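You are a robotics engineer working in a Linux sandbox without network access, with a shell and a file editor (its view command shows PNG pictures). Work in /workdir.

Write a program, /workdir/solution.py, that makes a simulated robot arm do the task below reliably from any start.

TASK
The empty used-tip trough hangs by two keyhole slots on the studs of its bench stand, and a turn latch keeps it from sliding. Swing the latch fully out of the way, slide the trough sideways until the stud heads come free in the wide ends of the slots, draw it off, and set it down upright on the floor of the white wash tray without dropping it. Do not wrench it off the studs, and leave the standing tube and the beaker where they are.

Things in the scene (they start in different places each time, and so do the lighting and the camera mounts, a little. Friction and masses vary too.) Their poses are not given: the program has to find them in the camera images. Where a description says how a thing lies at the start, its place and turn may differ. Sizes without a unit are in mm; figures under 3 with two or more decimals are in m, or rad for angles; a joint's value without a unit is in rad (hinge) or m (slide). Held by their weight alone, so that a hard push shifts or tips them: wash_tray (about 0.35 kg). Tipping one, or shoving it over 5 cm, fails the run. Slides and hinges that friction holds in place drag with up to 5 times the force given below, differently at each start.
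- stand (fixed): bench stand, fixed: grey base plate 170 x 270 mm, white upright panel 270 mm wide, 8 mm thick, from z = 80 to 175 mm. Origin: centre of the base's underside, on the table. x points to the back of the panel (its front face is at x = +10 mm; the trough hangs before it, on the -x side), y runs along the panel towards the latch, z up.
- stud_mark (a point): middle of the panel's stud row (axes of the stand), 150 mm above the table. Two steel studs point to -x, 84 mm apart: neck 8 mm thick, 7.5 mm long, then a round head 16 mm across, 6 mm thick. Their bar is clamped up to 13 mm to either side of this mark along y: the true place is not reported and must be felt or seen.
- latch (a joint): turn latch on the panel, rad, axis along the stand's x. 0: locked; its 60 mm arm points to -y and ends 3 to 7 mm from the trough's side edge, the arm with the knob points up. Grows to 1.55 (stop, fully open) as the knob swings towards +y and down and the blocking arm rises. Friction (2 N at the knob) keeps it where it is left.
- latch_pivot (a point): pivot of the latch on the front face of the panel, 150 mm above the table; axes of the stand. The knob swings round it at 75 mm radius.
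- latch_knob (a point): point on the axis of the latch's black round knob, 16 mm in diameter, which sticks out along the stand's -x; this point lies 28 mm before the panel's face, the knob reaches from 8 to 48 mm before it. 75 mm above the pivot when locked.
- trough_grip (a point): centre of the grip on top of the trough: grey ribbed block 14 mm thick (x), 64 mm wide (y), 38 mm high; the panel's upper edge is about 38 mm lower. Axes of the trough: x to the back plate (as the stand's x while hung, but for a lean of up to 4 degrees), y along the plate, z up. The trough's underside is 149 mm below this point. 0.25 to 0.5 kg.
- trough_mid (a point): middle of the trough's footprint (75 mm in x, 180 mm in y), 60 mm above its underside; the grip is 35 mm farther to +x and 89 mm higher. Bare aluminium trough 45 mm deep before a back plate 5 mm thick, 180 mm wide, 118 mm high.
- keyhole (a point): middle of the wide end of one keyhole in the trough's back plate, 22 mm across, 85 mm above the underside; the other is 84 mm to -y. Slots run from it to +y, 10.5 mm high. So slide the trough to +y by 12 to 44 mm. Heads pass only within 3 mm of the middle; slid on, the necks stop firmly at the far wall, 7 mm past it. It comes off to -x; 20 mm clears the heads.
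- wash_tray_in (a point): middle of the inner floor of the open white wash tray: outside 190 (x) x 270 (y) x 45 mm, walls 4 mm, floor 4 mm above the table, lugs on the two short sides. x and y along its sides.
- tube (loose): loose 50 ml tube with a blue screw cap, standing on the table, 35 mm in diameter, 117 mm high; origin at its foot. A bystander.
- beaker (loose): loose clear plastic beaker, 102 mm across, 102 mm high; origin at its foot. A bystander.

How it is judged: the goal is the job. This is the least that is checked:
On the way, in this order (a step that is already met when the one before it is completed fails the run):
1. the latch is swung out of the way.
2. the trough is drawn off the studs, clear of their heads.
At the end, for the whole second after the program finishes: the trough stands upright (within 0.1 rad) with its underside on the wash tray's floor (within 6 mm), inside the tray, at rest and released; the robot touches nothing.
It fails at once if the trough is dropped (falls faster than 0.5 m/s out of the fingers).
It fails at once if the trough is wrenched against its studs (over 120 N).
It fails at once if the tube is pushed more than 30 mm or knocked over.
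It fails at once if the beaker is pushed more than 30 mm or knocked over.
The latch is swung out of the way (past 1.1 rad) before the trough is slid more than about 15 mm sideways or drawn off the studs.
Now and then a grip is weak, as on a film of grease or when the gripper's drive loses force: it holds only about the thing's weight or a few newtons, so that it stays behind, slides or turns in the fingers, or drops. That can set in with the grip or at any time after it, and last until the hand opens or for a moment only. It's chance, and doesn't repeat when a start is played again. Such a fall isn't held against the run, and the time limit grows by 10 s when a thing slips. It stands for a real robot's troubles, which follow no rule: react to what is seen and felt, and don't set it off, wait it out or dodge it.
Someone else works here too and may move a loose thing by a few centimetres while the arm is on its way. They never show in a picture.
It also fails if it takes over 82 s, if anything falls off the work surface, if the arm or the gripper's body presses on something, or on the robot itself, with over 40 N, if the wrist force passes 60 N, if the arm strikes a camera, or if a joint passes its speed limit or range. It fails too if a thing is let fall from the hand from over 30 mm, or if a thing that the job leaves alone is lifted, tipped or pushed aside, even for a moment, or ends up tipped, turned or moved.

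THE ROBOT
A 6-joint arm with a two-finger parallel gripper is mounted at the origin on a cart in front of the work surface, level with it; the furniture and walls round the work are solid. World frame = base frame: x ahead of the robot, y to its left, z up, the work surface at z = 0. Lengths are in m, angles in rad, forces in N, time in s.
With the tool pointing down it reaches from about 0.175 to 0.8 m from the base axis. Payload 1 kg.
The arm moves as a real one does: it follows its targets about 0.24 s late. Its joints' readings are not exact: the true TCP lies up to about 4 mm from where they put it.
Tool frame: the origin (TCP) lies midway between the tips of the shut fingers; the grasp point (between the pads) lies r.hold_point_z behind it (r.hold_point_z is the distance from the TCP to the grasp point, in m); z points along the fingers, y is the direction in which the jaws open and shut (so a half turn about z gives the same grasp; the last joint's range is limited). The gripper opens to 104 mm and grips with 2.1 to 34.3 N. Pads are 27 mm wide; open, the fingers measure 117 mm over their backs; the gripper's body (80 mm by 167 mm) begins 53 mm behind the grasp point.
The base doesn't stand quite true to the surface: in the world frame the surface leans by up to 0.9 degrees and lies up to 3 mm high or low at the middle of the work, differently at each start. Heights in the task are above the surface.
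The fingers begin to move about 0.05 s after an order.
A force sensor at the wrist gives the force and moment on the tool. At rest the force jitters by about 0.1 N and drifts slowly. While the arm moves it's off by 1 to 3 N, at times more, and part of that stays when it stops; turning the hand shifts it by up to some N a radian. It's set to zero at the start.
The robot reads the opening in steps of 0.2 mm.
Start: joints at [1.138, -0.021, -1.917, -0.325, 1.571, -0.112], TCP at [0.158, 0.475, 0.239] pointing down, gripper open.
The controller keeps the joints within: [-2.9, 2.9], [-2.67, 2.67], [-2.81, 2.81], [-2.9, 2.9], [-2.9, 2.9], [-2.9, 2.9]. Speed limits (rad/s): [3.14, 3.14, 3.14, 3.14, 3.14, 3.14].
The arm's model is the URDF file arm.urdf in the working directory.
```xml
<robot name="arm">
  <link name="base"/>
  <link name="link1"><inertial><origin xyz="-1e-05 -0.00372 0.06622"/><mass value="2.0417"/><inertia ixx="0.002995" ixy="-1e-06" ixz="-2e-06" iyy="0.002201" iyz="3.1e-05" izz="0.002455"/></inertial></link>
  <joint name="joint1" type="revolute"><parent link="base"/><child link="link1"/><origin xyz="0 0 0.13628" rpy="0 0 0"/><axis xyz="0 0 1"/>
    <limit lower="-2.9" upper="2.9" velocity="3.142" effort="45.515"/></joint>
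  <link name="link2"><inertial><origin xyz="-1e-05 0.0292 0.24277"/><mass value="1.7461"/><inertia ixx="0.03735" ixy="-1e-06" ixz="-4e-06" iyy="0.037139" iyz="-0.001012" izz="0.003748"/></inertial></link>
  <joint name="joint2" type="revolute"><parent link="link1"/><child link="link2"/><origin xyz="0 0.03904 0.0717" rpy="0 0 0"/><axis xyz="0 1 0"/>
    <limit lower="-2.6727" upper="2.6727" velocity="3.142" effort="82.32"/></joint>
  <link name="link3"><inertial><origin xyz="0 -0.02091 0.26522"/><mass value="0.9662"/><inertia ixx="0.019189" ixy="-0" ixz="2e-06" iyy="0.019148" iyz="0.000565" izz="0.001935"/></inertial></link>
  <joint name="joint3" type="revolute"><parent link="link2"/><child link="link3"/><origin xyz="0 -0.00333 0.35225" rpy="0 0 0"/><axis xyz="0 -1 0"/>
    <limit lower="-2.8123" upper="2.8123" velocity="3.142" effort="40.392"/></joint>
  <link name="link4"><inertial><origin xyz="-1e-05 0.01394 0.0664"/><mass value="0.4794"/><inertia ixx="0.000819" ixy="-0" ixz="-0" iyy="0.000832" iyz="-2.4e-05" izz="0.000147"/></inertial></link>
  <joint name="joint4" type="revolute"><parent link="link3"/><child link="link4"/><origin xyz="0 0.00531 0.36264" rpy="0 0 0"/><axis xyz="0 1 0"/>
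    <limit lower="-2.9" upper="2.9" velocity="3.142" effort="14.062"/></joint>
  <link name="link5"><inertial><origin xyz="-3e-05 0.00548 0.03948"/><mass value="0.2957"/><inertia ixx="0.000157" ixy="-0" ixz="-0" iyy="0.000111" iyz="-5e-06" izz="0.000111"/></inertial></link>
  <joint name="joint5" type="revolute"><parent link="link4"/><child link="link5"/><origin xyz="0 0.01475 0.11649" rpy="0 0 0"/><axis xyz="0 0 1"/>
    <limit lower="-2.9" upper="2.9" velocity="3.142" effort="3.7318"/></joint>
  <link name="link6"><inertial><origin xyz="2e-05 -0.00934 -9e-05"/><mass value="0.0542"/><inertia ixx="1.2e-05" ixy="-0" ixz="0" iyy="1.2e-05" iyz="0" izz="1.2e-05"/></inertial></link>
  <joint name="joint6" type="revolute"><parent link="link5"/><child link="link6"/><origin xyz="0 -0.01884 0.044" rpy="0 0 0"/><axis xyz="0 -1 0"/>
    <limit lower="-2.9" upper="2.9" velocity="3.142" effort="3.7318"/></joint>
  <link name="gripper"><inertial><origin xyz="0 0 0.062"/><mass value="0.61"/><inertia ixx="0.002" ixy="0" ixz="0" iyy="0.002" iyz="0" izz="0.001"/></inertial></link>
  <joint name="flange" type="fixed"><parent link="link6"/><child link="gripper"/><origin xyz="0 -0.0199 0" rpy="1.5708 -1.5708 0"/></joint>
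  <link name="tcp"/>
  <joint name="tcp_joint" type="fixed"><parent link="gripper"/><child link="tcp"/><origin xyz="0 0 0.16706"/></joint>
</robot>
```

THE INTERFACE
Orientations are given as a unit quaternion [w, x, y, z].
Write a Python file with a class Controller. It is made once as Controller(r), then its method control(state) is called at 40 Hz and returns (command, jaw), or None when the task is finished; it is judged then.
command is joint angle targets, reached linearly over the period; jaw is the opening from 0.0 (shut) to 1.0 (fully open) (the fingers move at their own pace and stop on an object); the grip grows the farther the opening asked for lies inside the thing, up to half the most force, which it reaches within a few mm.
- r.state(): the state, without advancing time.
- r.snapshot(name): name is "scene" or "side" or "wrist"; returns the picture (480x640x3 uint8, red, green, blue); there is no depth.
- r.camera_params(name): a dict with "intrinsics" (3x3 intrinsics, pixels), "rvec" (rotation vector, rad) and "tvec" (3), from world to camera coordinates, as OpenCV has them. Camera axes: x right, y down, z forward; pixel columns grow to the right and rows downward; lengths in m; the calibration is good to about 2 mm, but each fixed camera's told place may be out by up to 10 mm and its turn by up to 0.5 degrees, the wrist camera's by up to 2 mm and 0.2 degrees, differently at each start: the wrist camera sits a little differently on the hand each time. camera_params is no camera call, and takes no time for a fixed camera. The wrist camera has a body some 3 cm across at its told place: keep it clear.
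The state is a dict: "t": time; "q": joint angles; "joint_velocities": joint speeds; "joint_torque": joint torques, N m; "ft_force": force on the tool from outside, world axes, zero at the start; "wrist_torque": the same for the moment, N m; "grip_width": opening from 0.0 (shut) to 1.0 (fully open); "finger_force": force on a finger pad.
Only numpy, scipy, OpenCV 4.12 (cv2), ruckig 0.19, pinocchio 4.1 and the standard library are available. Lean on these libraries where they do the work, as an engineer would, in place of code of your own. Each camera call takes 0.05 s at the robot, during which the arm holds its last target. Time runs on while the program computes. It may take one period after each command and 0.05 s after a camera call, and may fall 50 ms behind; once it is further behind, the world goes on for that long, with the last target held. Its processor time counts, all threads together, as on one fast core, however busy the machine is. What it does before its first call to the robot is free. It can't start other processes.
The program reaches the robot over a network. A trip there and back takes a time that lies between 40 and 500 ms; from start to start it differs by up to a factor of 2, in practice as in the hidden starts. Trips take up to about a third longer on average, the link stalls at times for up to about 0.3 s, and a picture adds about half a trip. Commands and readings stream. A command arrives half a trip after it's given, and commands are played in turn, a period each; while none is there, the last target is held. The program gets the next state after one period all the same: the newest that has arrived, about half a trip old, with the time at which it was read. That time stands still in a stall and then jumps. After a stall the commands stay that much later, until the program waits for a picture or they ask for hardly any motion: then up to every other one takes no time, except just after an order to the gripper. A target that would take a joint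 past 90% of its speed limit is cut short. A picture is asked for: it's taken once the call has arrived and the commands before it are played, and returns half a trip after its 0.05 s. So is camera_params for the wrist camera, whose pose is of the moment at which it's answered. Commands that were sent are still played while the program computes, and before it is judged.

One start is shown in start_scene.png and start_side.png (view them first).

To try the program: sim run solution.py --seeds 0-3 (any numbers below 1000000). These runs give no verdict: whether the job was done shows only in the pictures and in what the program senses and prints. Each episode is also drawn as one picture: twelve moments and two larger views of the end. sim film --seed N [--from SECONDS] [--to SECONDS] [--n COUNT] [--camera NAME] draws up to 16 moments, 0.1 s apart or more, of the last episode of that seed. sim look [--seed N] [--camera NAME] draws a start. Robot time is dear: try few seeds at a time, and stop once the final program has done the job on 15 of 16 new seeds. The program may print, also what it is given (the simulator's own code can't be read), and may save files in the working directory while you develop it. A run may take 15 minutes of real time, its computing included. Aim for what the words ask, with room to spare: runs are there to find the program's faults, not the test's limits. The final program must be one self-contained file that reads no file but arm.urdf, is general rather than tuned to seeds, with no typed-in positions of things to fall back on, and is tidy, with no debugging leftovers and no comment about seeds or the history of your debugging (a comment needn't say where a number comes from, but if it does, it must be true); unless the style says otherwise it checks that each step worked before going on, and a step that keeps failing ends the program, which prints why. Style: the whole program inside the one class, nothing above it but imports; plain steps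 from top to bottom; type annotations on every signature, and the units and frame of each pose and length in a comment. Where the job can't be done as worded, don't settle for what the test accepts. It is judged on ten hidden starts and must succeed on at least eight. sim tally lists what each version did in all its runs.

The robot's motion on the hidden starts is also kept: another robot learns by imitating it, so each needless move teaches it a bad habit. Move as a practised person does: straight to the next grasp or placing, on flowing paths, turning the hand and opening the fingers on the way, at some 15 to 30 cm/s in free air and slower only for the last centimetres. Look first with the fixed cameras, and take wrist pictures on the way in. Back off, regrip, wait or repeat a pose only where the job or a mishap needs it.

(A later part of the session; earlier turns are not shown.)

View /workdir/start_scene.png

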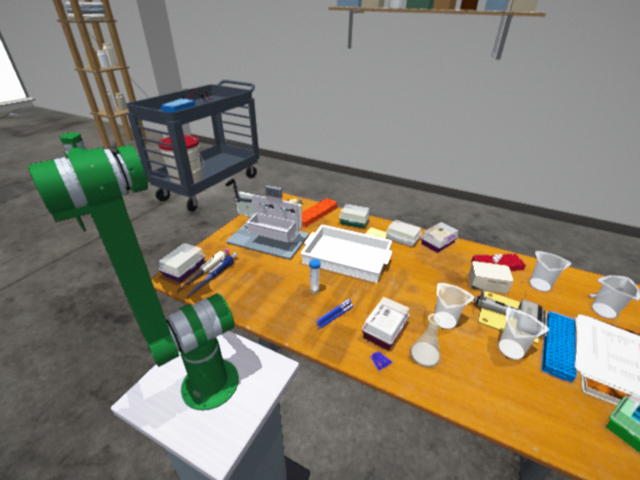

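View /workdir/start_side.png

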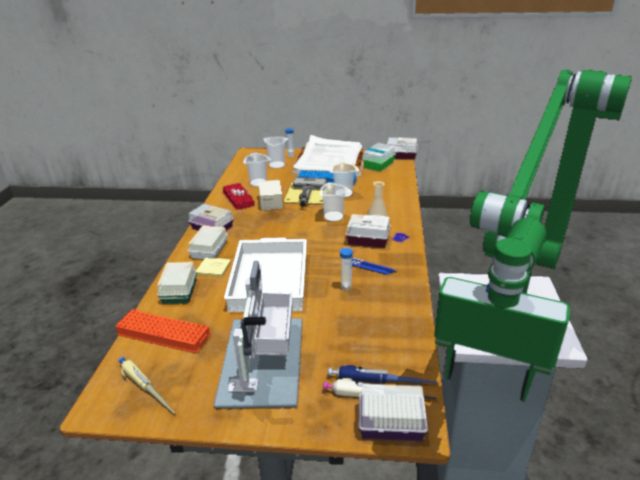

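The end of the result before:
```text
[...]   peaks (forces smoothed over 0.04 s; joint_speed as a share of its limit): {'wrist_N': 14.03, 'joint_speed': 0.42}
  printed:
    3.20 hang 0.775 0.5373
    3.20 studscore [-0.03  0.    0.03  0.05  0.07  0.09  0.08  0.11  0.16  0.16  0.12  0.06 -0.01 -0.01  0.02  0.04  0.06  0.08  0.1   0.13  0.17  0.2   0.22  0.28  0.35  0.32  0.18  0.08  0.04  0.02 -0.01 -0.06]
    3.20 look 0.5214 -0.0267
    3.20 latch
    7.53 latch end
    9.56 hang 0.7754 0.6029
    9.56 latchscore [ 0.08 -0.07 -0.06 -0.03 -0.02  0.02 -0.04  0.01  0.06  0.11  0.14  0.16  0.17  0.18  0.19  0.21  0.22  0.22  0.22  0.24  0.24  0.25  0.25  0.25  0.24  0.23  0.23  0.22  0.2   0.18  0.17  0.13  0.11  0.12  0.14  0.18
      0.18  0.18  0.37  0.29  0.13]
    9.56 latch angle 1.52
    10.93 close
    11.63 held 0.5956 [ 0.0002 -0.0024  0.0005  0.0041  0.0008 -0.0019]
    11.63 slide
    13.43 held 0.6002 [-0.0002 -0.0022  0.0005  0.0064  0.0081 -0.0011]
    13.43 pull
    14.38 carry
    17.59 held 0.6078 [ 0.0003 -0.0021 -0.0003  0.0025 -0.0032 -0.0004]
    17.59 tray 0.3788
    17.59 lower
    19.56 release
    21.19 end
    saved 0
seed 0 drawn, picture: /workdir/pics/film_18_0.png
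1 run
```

```bash
cd /workdir; python3 dev/show.py pic 0; python3 dev/show.py log 0 4.2 8 4;  python3 dev/show.py log 0 10.6 15 3; python3 dev/show.py log 0 17.4 20.5 3
```

View /workdir/pics/s.png

View /workdir/pics/film_18_0.png

```text
4.25 [-30.8  82.  216.1] [-49.9  80.  224.2] F [-0.6 -0.8  0.5] M [ 0.1  9.4 -0.2] 0.00 0.5 0.0
4.35 [-25.1  85.  211.8] [-39.8  80.5 219.8] F [-0.5 -0.5 -0.8] M [0.5 8.2 0.9] 0.00 0.5 0.0
4.44 [-21.7  91.3 207.7] [-30.6  79.7 216.1] F [-0.2 -0.5 -0.1] M [-1.6  0.7 -0.8] 0.00 0.5 0.0
4.55 [-21.3 100.  207.4] [-24.4  83.4 211.5] F [-0.2  0.5 -0.5] M [-0.1  4.1  0.4] 0.00 0.5 0.0
4.65 [-21.3 106.1 207.9] [-20.9  89.1 207.8] F [-0.1 -0.7 -0.5] M [-4.6 -0.3  1.7] 0.00 0.5 0.0
4.75 [-21.2 111.7 208. ] [-20.8  97.9 207.1] F [-0.9 -1.1  0.3] M [0.  1.7 0.9] 0.00 0.5 0.0
4.85 [-21.2 117.3 207.6] [-19.9 101.5 207.5] F [ -8.3 -10.9   5.4] M [-170.5  130.9   -3.2] 0.00 0.5 5.4
4.95 [-21.2 122.8 206.7] [-19.9 107.4 208.2] F [-8.2 -9.8  5.9] M [-165.7  130.3   -7.2] 0.00 0.5 5.3
5.05 [-21.1 128.2 205.3] [-19.9 113.4 208.4] F [-8.2 -9.8  5.7] M [-161.   126.7  -13.1] 0.00 0.5 5.1
5.14 [-21.1 133.5 203.5] [-19.9 118.8 208.2] F [-9.1 -9.9  4.4] M [-154.9  122.5  -17.9] 0.00 0.5 5.0
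5.25 [-21.1 138.5 201.2] [-19.9 125.1 207.2] F [-7.5 -9.8  6.3] M [-149.5  117.   -23.3] 0.00 0.5 4.9
5.35 [-21.  143.3 198.5] [-19.8 130.7 205.9] F [-7.4 -8.1  6.5] M [-144.5  113.5  -26.8] 0.00 0.5 4.8
5.44 [-21.  147.8 195.4] [-19.8 135.7 204.2] F [-7.6 -7.9  6.2] M [-139.7  106.9  -32.6] 0.00 0.5 4.7
5.55 [-20.9 152.  191.9] [-19.8 141.3 201.7] F [-7.2 -7.1  6.8] M [-134.4  100.5  -34.5] 0.00 0.5 4.7
5.65 [-20.8 155.8 188. ] [-19.8 146.1 198.9] F [-7.2 -7.2  6.2] M [-132.5   94.9  -38.2] 0.00 0.5 4.6
5.75 [-20.8 159.2 183.8] [-19.7 150.7 195.7] F [-6.  -7.4  6. ] M [-130.1   83.9  -40.9] 0.00 0.5 4.6
5.85 [-20.7 162.3 179.4] [-19.7 154.8 192.1] F [-5.6 -7.   5.4] M [-125.9   75.8  -39.8] 0.00 0.5 4.5
5.95 [-20.6 164.9 174.6] [-19.7 158.7 188.2] F [-4.6 -6.4  5.9] M [-123.4   66.8  -39.7] 0.00 0.5 4.5
6.05 [-20.6 167.  169.7] [-19.7 162.1 184. ] F [-5.  -6.3  5.6] M [-122.1   62.4  -39.2] 0.00 0.5 4.5
6.14 [-20.5 168.6 164.7] [-19.6 164.7 179.9] F [-5.3 -5.9  5.7] M [-119.2   55.6  -40. ] 0.00 0.5 4.5
6.25 [-20.4 169.6 160.3] [-19.6 167.5 174.9] F [-4.7 -6.3  5.5] M [-117.1   44.6  -36.6] 0.00 0.5 4.5
6.35 [-20.4 170.1 157. ] [-19.6 169.5 170.2] F [-3.9 -5.9  5.7] M [-116.1   37.   -33.3] 0.00 0.5 4.5
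6.44 [-20.4 170.5 154.6] [-19.6 170.8 166.2] F [-3.6 -5.4  4.8] M [-114.    29.6  -28. ] 0.00 0.5 4.5
6.55 [-20.4 170.6 153.1] [-19.6 171.7 162.6] F [-3.5 -5.9  5. ] M [-112.5   24.   -27.4] 0.00 0.5 4.5
6.65 [-20.3 170.7 152.5] [-19.6 172.2 160.3] F [-2.5 -5.2  5. ] M [-110.1   23.4  -25.8] 0.00 0.5 4.5
6.75 [-20.3 170.7 152.4] [-19.6 172.5 158.6] F [-2.7 -5.1  5.2] M [-108.4   21.2  -24.8] 0.00 0.5 4.5
6.84 [-20.3 170.7 152.4] [-19.5 172.5 158.4] F [-3.3 -5.6  6.1] M [-129.1   27.2  -30.9] 0.00 0.5 5.0
6.95 [-20.3 170.7 152.4] [-19.5 172.6 158.4] F [-3.5 -5.6  6.3] M [-129.4   27.7  -32.5] 0.00 0.5 5.1
7.04 [-20.3 170.7 152.4] [-19.5 172.5 158.4] F [-3.5 -5.5  6.2] M [-126.9   29.9  -33.4] 0.00 0.5 5.1
7.15 [-20.3 170.7 152.4] [-19.5 172.5 158.5] F [-3.5 -5.6  6. ] M [-128.5   28.2  -33.9] 0.00 0.5 5.1
7.24 [-20.3 170.7 152.4] [-19.5 172.6 158.5] F [-3.4 -5.5  6.1] M [-130.    28.1  -32.9] 0.00 0.5 5.1
7.35 [-20.3 170.7 152.4] [-19.5 172.5 158.5] F [-3.4 -5.4  6.2] M [-129.7   27.8  -31.3] 0.00 0.5 5.1
7.44 [-20.3 170.7 152.4] [-19.5 172.5 158.4] F [-3.5 -5.6  6.1] M [-128.7   27.2  -34. ] 0.00 0.5 5.1
7.55 [-20.3 170.7 152.4] [-19.5 172.5 158.4] F [-3.5 -5.6  6.2] M [-128.4   27.4  -32.5] 0.00 0.5 5.1
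7.65 [-20.4 171.5 153.5] [-19.5 172.5 158.4] F [-3.4 -5.6  6.1] M [-130.3   30.2  -31.7] 0.00 0.5 5.1
7.75 [-20.4 174.7 158. ] [-19.6 172.6 158.5] F [-3.5 -5.7  5.5] M [-124.2   27.8  -32.7] 0.00 0.5 4.9
7.85 [-20.3 180.6 168.5] [-19.6 172.6 158.7] F [-3.2 -6.3  2.4] M [-91.3  29.  -29.9] 0.00 0.5 3.8
7.95 [-19.7 185.7 185.5] [-19.5 173.4 159.8] F [-1.6 -7.1 -4.7] M [-20.1   4.   -6.2] 0.00 0.5 1.7
10.66 [  6.  -36.4 197.6] [  6.8 -33.5 209.3] F [-0.2 -0.6  0.6] M [-1.   1.5  0.2] 0.50 52.1 0.0
10.72 [  6.  -36.5 197.3] [  6.6 -35.8 204.3] F [-0.4 -0.4  0.2] M [-2.1  4.  -2. ] 0.50 52.1 0.0
10.81 [  6.  -36.5 197.3] [  6.3 -36.8 200.1] F [-1.  -0.7  0. ] M [-1.8  2.7  0.8] 0.50 52.1 0.0
10.88 [  6.  -36.5 197.3] [  6.1 -36.7 198.5] F [-1.   0.1  0.3] M [-0.1  6.6  0.3] 0.50 52.1 0.0
10.96 [  6.  -36.5 197.3] [  5.9 -36.3 197.9] F [-0.6  0.1 -0.1] M [3.1 2.9 0.5] 0.27 52.1 0.0
11.03 [  6.  -36.5 197.3] [  5.6 -35.6 197.7] F [-0.7 -0.2  0.2] M [-0.6 -0.3  0. ] 0.19 52.1 0.0
11.10 [  6.  -36.5 197.3] [  5.1 -34.6 197.5] F [-1.4  0.6 -0.1] M [ 7.5  9.7 -0.5] 0.11 48.7 0.0
11.18 [  6.  -36.5 197.3] [  5.6 -35.6 197.5] F [-1.1 -0.  -0.2] M [-1.5  2.1 -0.9] 0.03 30.1 0.0
11.24 [  6.  -36.5 197.3] [  5.5 -35.7 197.4] F [-2.3 -0.7  0.9] M [-9.9 24.4  0.4] 0.00 20.0 0.7
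11.33 [  6.  -36.5 197.3] [  5.6 -35.5 197.4] F [-2.  -0.2  1.1] M [ 0.6 19.2  0.9] 0.00 14.1 16.9
11.41 [  6.  -36.5 197.3] [  5.6 -35.5 197.4] F [-1.8  0.2  0.8] M [ 5.1 17.8  0.1] 0.00 14.1 16.9
11.65 [  6.  -36.5 197.3] [  5.9 -35.9 197.4] F [-1.4  0.9  0.6] M [11.6  5.5  0.5] 0.00 14.1 16.9
11.73 [  6.  -35.9 197.5] [  5.9 -36.  197.4] F [-1.1  0.8  0.4] M [11.8  5.7  0.5] 0.00 14.1 16.9
11.80 [  6.  -34.3 197.7] [  6.  -36.1 197.4] F [-1.2  0.8  0.5] M [11.6  3.9  1. ] 0.00 14.1 16.9
11.88 [  6.  -31.7 197.9] [  6.  -36.1 197.4] F [-1.7  0.5  1.3] M [ 6.8 12.9 -0.2] 0.00 14.1 16.9
11.96 [  6.  -28.7 198.1] [  6.1 -36.  197.3] F [-1.9 -0.8  2.4] M [-9.6 26.8  0.1] 0.00 14.1 16.9
12.03 [  6.  -25.7 198.2] [  6.7 -35.5 197.4] F [-1.8 -1.3  1.5] M [-6.7 14.6  3.2] 0.00 14.1 16.9
12.10 [  6.  -22.7 198.3] [  7.4 -34.9 197.3] F [-2.  -3.   2.1] M [-30.9  37.1   9.8] 0.00 13.9 17.1
12.18 [  6.  -19.7 198.3] [  7.2 -31.1 197.4] F [-0.9 -1.2  0.7] M [-15.5  -0.2   3.5] 0.00 13.9 17.1
12.25 [  6.  -16.7 198.4] [  6.9 -27.8 197.4] F [-0.9 -0.6  0.2] M [-16.9  -6.1  -1.4] 0.00 13.9 17.1
12.33 [  6.  -13.7 198.4] [  6.4 -23.6 197.4] F [-0.7 -0.6  0.2] M [-16.6  -4.    1.1] 0.00 13.9 17.1
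12.41 [  6.  -10.7 198.4] [  6.1 -20.  197.4] F [-1.3 -0.6 -0.8] M [-17.1  -5.3  -0.5] 0.00 13.9 17.1
12.47 [  6.   -7.7 198.5] [  5.8 -16.9 197.4] F [-1.3 -0.5 -0.5] M [-15.1  -5.8   0.8] 0.00 13.9 17.1
12.56 [  6.   -4.7 198.5] [  5.6 -13.2 197.5] F [-1.  -0.1 -1.3] M [-14.3  -4.7   0.3] 0.00 13.9 17.1
12.63 [  6.   -1.9 198.5] [  5.6 -10.3 197.5] F [-1.7 -1.6 -0.2] M [-35.3   8.6  -1.7] 0.00 13.9 17.1
12.70 [  6.    0.1 198.5] [  5.9  -7.7 197.8] F [-0.  -1.4 -2.4] M [-16.1 -22.5   0.2] 0.00 14.1 17.1
12.78 [  6.    1.1 198.5] [  5.1  -3.8 196.9] F [ 0.1 -0.2 -3.7] M [ -2.8 -32.4  -5.9] 0.00 13.9 17.1
12.86 [  6.    1.2 198.5] [  5.1  -1.6 196.8] F [-0.4 -0.2 -4.2] M [  0.5 -18.9  -0.9] 0.00 13.9 17.1
12.93 [  6.    1.2 198.5] [  5.    0.5 197.1] F [-0.7 -0.3 -3.9] M [-1.9 -6.8 -0.5] 0.00 13.9 17.1
13.01 [  6.    1.2 198.5] [  4.3   2.4 197.4] F [-0.5 -0.6 -3.8] M [-2.5 -7.   2.7] 0.00 13.9 17.1
13.07 [  6.    1.2 198.5] [  3.7   4.  197.6] F [-0.8  0.7 -3.9] M [17.5  5.   1. ] 0.00 13.9 17.1
13.15 [  6.    1.2 198.5] [  4.4   3.2 197.9] F [-0.5 -0.2 -3.9] M [ 1.2 -1.  -1. ] 0.00 13.9 17.1
13.23 [  6.    1.2 198.5] [  4.9   2.4 198. ] F [-0.8 -0.1 -4.1] M [ 1.4 -3.2  1.5] 0.00 13.9 17.1
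13.47 [  5.9   1.2 198.5] [  5.6   1.4 198.1] F [-1.3 -0.1 -3.9] M [-1.3 -4.4  3.1] 0.00 13.9 17.1
13.53 [  5.2   1.3 198.5] [  5.8   1.3 198.2] F [-1.2  0.3 -4. ] M [ 0.7 -0.7 -0.9] 0.00 13.9 17.1
13.62 [  3.7   1.2 198.5] [  5.9   1.1 198.2] F [-1.1  0.  -4. ] M [-1.7 -3.1  0.6] 0.00 13.9 17.1
13.70 [  1.5   1.2 198.5] [  5.9   1.2 198.3] F [-0.9  0.1 -4. ] M [ 1.2 -3.8  0.9] 0.00 13.9 17.1
13.77 [ -1.    1.3 198.5] [  5.7   1.1 198.7] F [-0.8  0.  -3.6] M [ 0.5 -8.9  0.7] 0.00 13.9 17.1
13.85 [ -3.8   1.2 198.5] [  4.1   0.7 199. ] F [-1.   0.  -3.6] M [ 0.  -4.7  1.6] 0.00 13.9 17.1
13.91 [ -6.9   1.2 198.5] [  2.3   0.5 198.8] F [-1.  -0.3 -3.7] M [-2.2 -5.8 -0. ] 0.00 13.9 17.1
14.00 [-10.3   1.2 198.5] [ -1.2   0.5 198.6] F [-0.9  0.3 -3.4] M [ 0.9 -5.8  0.4] 0.00 13.9 17.1
14.07 [-13.9   1.3 198.5] [ -4.1   0.8 198.6] F [-0.7  0.5 -3.5] M [-0.4 -6.3 -2.5] 0.00 13.9 17.1
14.15 [-16.9   1.3 198.5] [ -8.2   1.4 198.7] F [-1.   0.7 -3.9] M [ 0.1 -5.   0.1] 0.00 13.9 17.1
14.22 [-18.6   1.3 198.5] [-12.    1.7 198.6] F [-0.8  0.4 -4. ] M [ 2.2 -2.3  0.3] 0.00 13.9 17.1
14.29 [-19.    1.3 198.5] [-14.9   1.8 198.6] F [-0.9  0.3 -3.7] M [ 0.2 -0.9 -0.6] 0.00 13.9 17.1
14.38 [-19.    1.3 198.5] [-17.6   1.7 198.6] F [-0.9 -0.3 -3.7] M [1.1 0.3 1.2] 0.00 13.9 17.1
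14.45 [-19.3   1.3 198.7] [-18.7   1.7 198.6] F [-1. -0. -4.] M [ 0.7 -0.6 -1.1] 0.00 13.9 17.1
14.53 [-20.9   1.3 199.6] [-19.    1.5 198.6] F [-0.8  0.  -3.7] M [ 1.  -2.1 -0.5] 0.00 13.9 17.1
14.60 [-24.6   1.3 202.6] [-19.    1.  198.6] F [-0.7  0.  -4. ] M [-1.2 -4.1 -0.5] 0.00 13.9 17.1
14.67 [-29.6   1.3 209.4] [-19.5   0.9 199.1] F [-0.5  0.  -4.1] M [ 4.7 -7.5 -0.6] 0.00 13.9 17.1
14.75 [-34.2   1.4 221. ] [-21.8   0.1 200.8] F [-0.5 -0.2 -4.3] M [-2.1 -9.1  0.9] 0.00 13.9 17.1
14.82 [-37.4   1.5 236.3] [-25.4  -0.9 204.9] F [-1.  -0.7 -4.6] M [ -9.3 -10.2   1.1] 0.00 13.9 17.1
14.89 [-38.9   1.6 252.7] [-30.4  -0.5 211.2] F [-1.1 -0.7 -5.3] M [ 2.8 -7.2 -0.2] 0.00 13.9 17.1
14.97 [-39.2   1.7 268. ] [-36.4   0.7 223.5] F [-1.8  0.2 -4.9] M [-2.4  0.8 -0.1] 0.00 13.9 17.1
17.68 [ 152.7 -362.6  227.7] [ 152.9 -361.5  228.1] F [-3.2 -0.4 -4. ] M [1.6 4.6 0.8] 0.00 13.9 17.1
17.76 [ 152.8 -362.6  227. ] [ 152.9 -361.8  228. ] F [-3.  -0.4 -4. ] M [ 0.9  4.2 -0.5] 0.00 13.9 17.1
17.83 [ 153.2 -362.7  224.3] [ 152.8 -362.1  227.9] F [-2.9 -0.3 -3.9] M [-0.2  3.3 -1.1] 0.00 13.9 17.1
17.91 [ 154.  -363.   218.5] [ 152.9 -362.3  227.5] F [-2.9 -0.2 -3.9] M [0.8 3.9 0.8] 0.00 13.9 17.1
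17.98 [ 155.3 -363.4  209. ] [ 153.3 -362.6  226. ] F [-3.4 -0.2 -3.3] M [0.8 6.4 0.5] 0.00 13.9 17.1
18.05 [ 156.8 -364.   197. ] [ 153.9 -362.8  222.6] F [-3.  -0.5 -2.9] M [1.1 5.4 1.8] 0.00 13.9 17.1
18.13 [ 158.3 -364.5  184.1] [ 155.  -363.3  214.5] F [-3.6 -0.8 -3.4] M [ 1.   4.9 -0.9] 0.00 13.9 17.1
18.21 [ 159.5 -364.9  171.8] [ 156.2 -363.8  203.8] F [-3.3 -1.2 -4.1] M [1.5 5.  0.1] 0.00 13.9 17.1
18.28 [ 159.9 -365.1  161. ] [ 157.5 -364.3  191.5] F [-2.  -0.6 -3.7] M [0.8 2.5 0.7] 0.00 13.9 17.1
18.36 [ 159.9 -365.2  152.9] [ 158.6 -364.7  178.8] F [-2.4 -0.6 -2.7] M [0.4 1.3 0.7] 0.00 13.9 17.1
18.38 [ 159.9 -365.2  147.7] [ 158.7 -364.9  176.2] F [-2.   0.1 -2.9] M [0.5 0.8 0.8] 0.00 13.9 17.1
18.51 [ 159.9 -365.2  144.5] [ 159.2 -365.1  157.4] F [-2.9 -0.4 -4.6] M [ 0.7  3.1 -1.1] 0.00 13.9 17.1
18.58 [ 159.9 -365.2  142. ] [ 159.2 -365.2  150.7] F [-3.  -0.2 -4.1] M [-0.5  3.6  1.7] 0.00 13.9 17.1
18.66 [ 159.9 -365.3  139.9] [ 159.5 -365.3  146.6] F [-2.5 -0.4 -4.4] M [ 1.7  1.2 -0.3] 0.00 13.9 17.1
18.73 [ 159.9 -365.3  137.8] [ 159.8 -365.3  144. ] F [-2.7 -0.4 -3.7] M [ 0.8  4.1 -0.2] 0.00 13.9 17.1
18.81 [ 159.9 -365.3  135.9] [ 160.  -365.4  141.9] F [-2.5  0.2 -3.6] M [0.6 3.4 1.4] 0.00 13.9 17.1
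18.88 [ 159.9 -365.3  134.1] [ 160.  -365.4  140.1] F [-2.7 -0.1 -3.9] M [ 0.5  1.7 -0.1] 0.00 13.9 17.1
18.96 [ 159.9 -365.3  132.4] [ 160.4 -365.5  138.6] F [-3.2 -0.4 -0.7] M [15.3 29.7  1.2] 0.00 13.9 17.1
19.03 [ 160.8 -365.5  138.6] [ 161.4 -365.6  138.5] F [-4.5 -0.4  3.3] M [16.5 67.   2.4] 0.00 13.9 17.2
19.09 [ 160.8 -365.5  138.6] [ 162.  -365.7  138.5] F [-4.9 -0.3  5.5] M [21.5 86.4  0.1] 0.00 13.9 17.2
19.18 [ 160.8 -365.5  138.6] [ 162.4 -365.8  138.5] F [-5.1  0.3  6.6] M [19.3 92.7  0.1] 0.00 13.9 17.2
19.26 [ 160.8 -365.5  138.6] [ 162.4 -365.9  138.5] F [-4.7  0.2  6.6] M [17.5 85.6 -2.6] 0.00 13.9 17.2
19.33 [ 160.8 -365.5  138.6] [ 162.4 -365.8  138.5] F [-2.  -0.5  4.3] M [ 6.7 35.6 -0.5] 0.00 13.9 17.2
19.39 [ 160.8 -365.5  138.6] [ 162.3 -365.8  138.5] F [-1.3 -0.8  3.9] M [ 6.4 18.6  0.3] 0.00 13.9 17.2
19.48 [ 160.8 -365.5  138.6] [ 161.9 -365.8  138.5] F [-1.2 -0.5  3.4] M [5.3 5.4 1. ] 0.00 13.9 17.2
19.56 [ 160.8 -365.5  138.6] [ 161.6 -365.7  138.5] F [-0.8 -0.6  3.2] M [-1.4 -5.9  1.9] 0.50 13.9 17.2
19.63 [ 160.8 -365.5  138.6] [ 161.4 -365.6  138.5] F [-1.  -0.2  3. ] M [ -0.3 -10.9  -0.5] 0.50 13.9 17.2
19.71 [ 160.8 -365.5  138.6] [ 160.9 -365.6  138.2] F [-2.6 -0.7  0.8] M [-4.6  8.4  1. ] 0.50 15.0 0.0
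19.78 [ 160.8 -365.5  138.6] [ 160.2 -365.4  137.4] F [-2.6 -0.4  0.3] M [-2.6 10.1 -1.6] 0.50 29.7 0.0
19.85 [ 160.8 -365.5  138.6] [ 160.1 -365.4  137.4] F [-2.8 -0.6 -0.2] M [-2.   9.9  0. ] 0.50 45.3 0.0
19.93 [ 160.8 -365.5  138.6] [ 160.1 -365.4  137.4] F [-2.7 -0.4 -0.1] M [-1.3 11.9 -0.1] 0.50 50.9 0.0
20.01 [ 160.8 -365.5  138.7] [ 160.2 -365.4  137.4] F [-2.7 -0.4 -0.1] M [-2.5  8.7  2.2] 0.50 51.8 0.0
20.08 [ 160.8 -365.5  139.9] [ 160.3 -365.5  137.5] F [-2.8 -0.3  0.1] M [-1.7 10.6 -0. ] 0.50 51.9 0.0
20.15 [ 160.7 -365.5  143.5] [ 160.3 -365.4  137.6] F [-2.5 -0.5  0.2] M [-3.1  9.1  0.7] 0.50 51.9 0.0
20.23 [ 160.7 -365.5  150.7] [ 160.3 -365.5  138.2] F [-2.7 -0.6 -0.1] M [-3.1  7.7  0.5] 0.50 51.9 0.0
20.30 [ 160.6 -365.4  161.7] [ 159.7 -365.3  139.5] F [-2.7 -0.3 -0.3] M [-1.8  9.2 -0.3] 0.50 52.1 0.0
20.38 [ 160.6 -365.3  175.2] [ 159.7 -365.3  144.8] F [-2.4 -0.4 -0.5] M [-1.8  8.2 -0.7] 0.50 52.1 0.0
20.45 [ 160.5 -365.2  189.3] [ 159.9 -365.3  152.4] F [-3.2 -0.1 -0.6] M [-2.   9.5  0.9] 0.50 52.1 0.0
```

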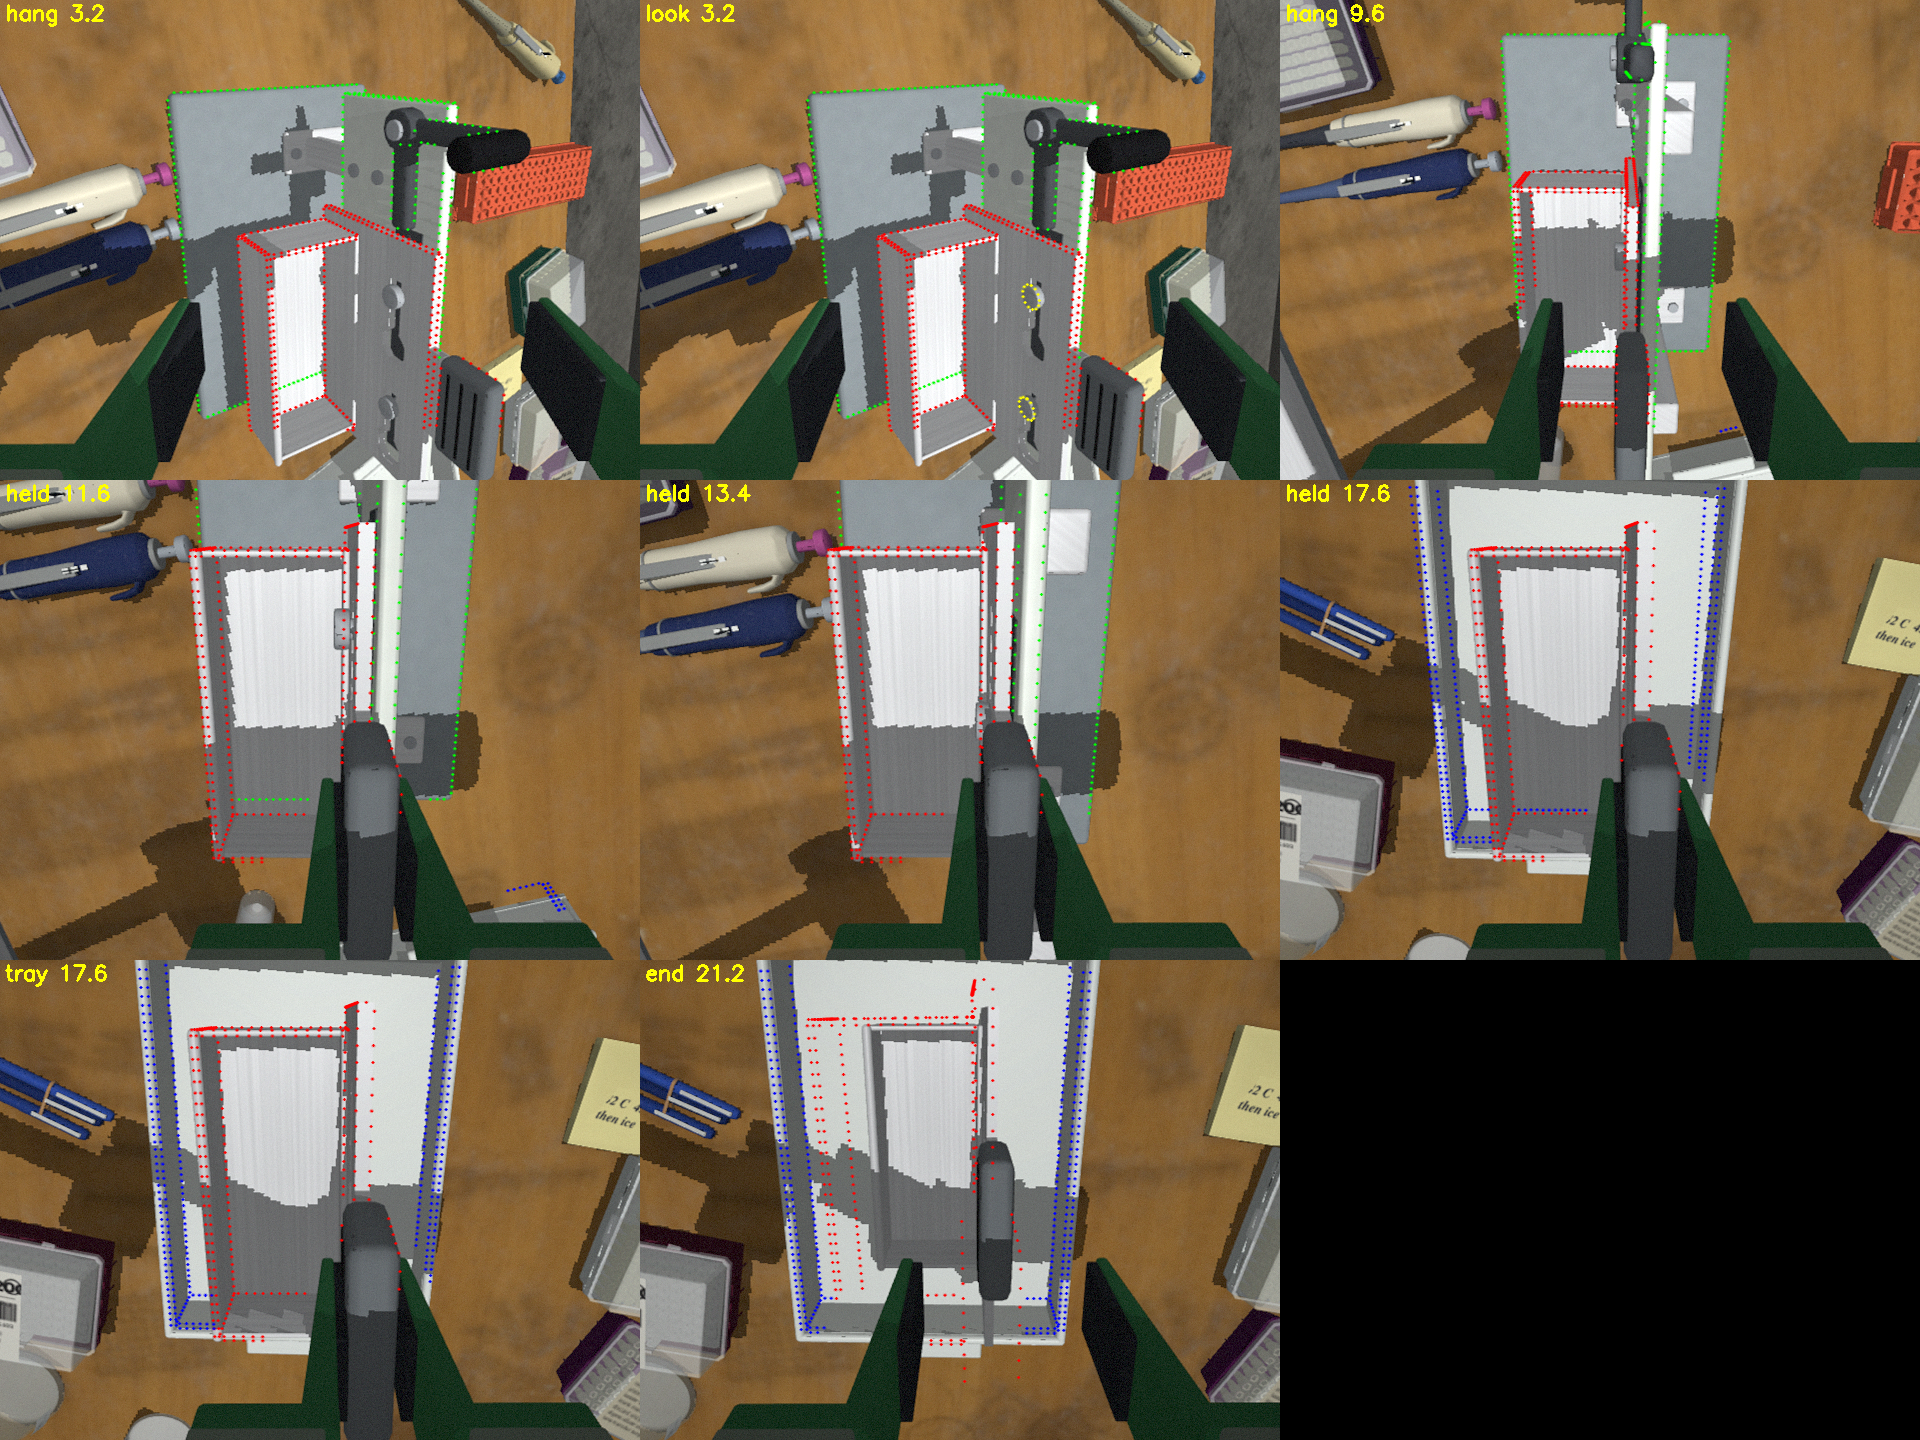

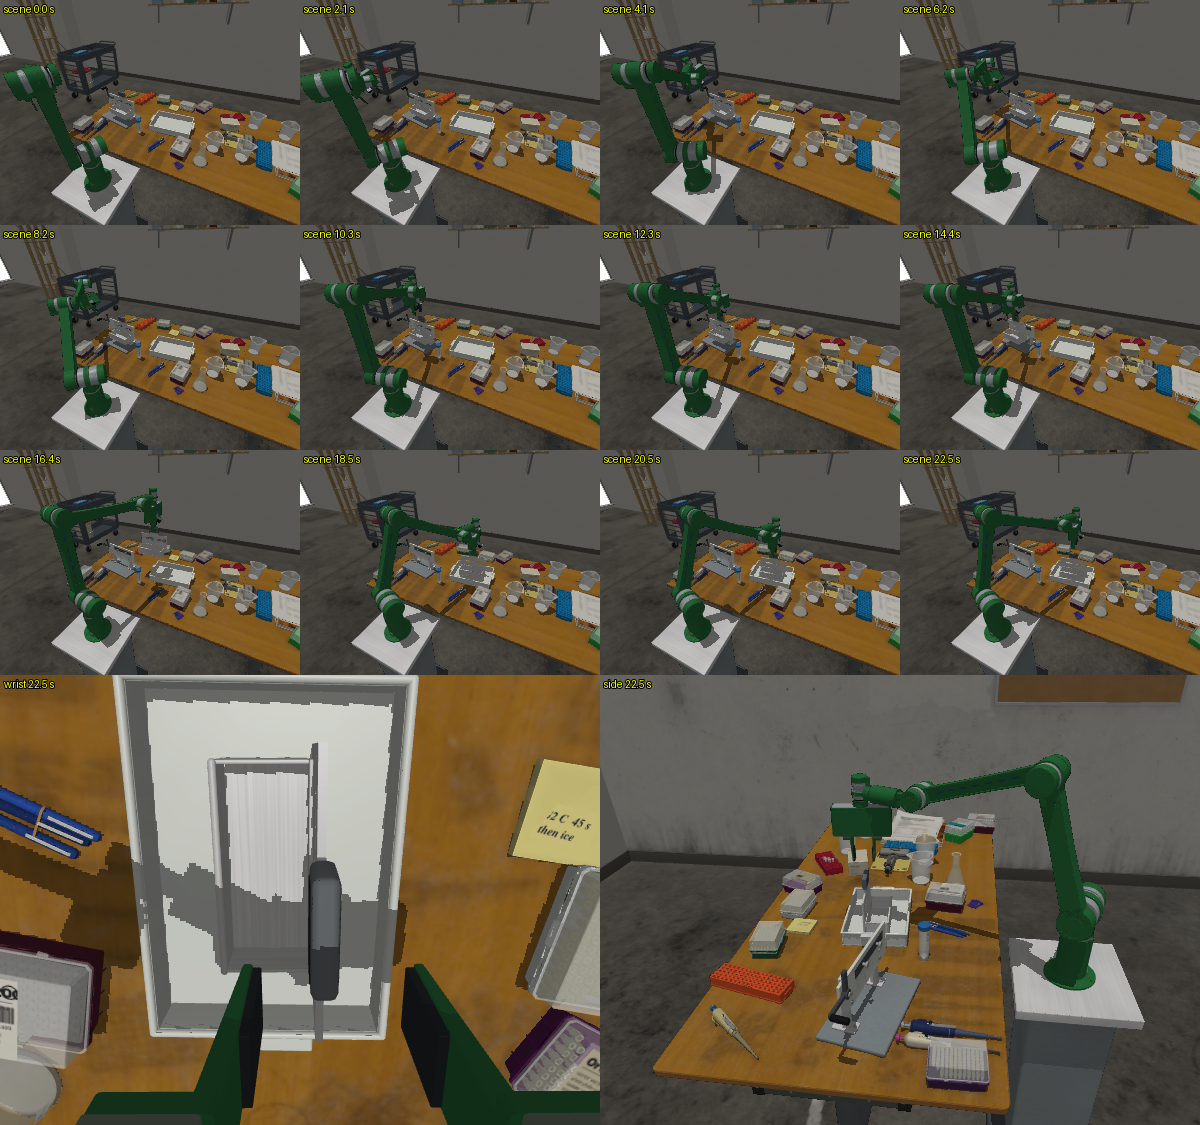

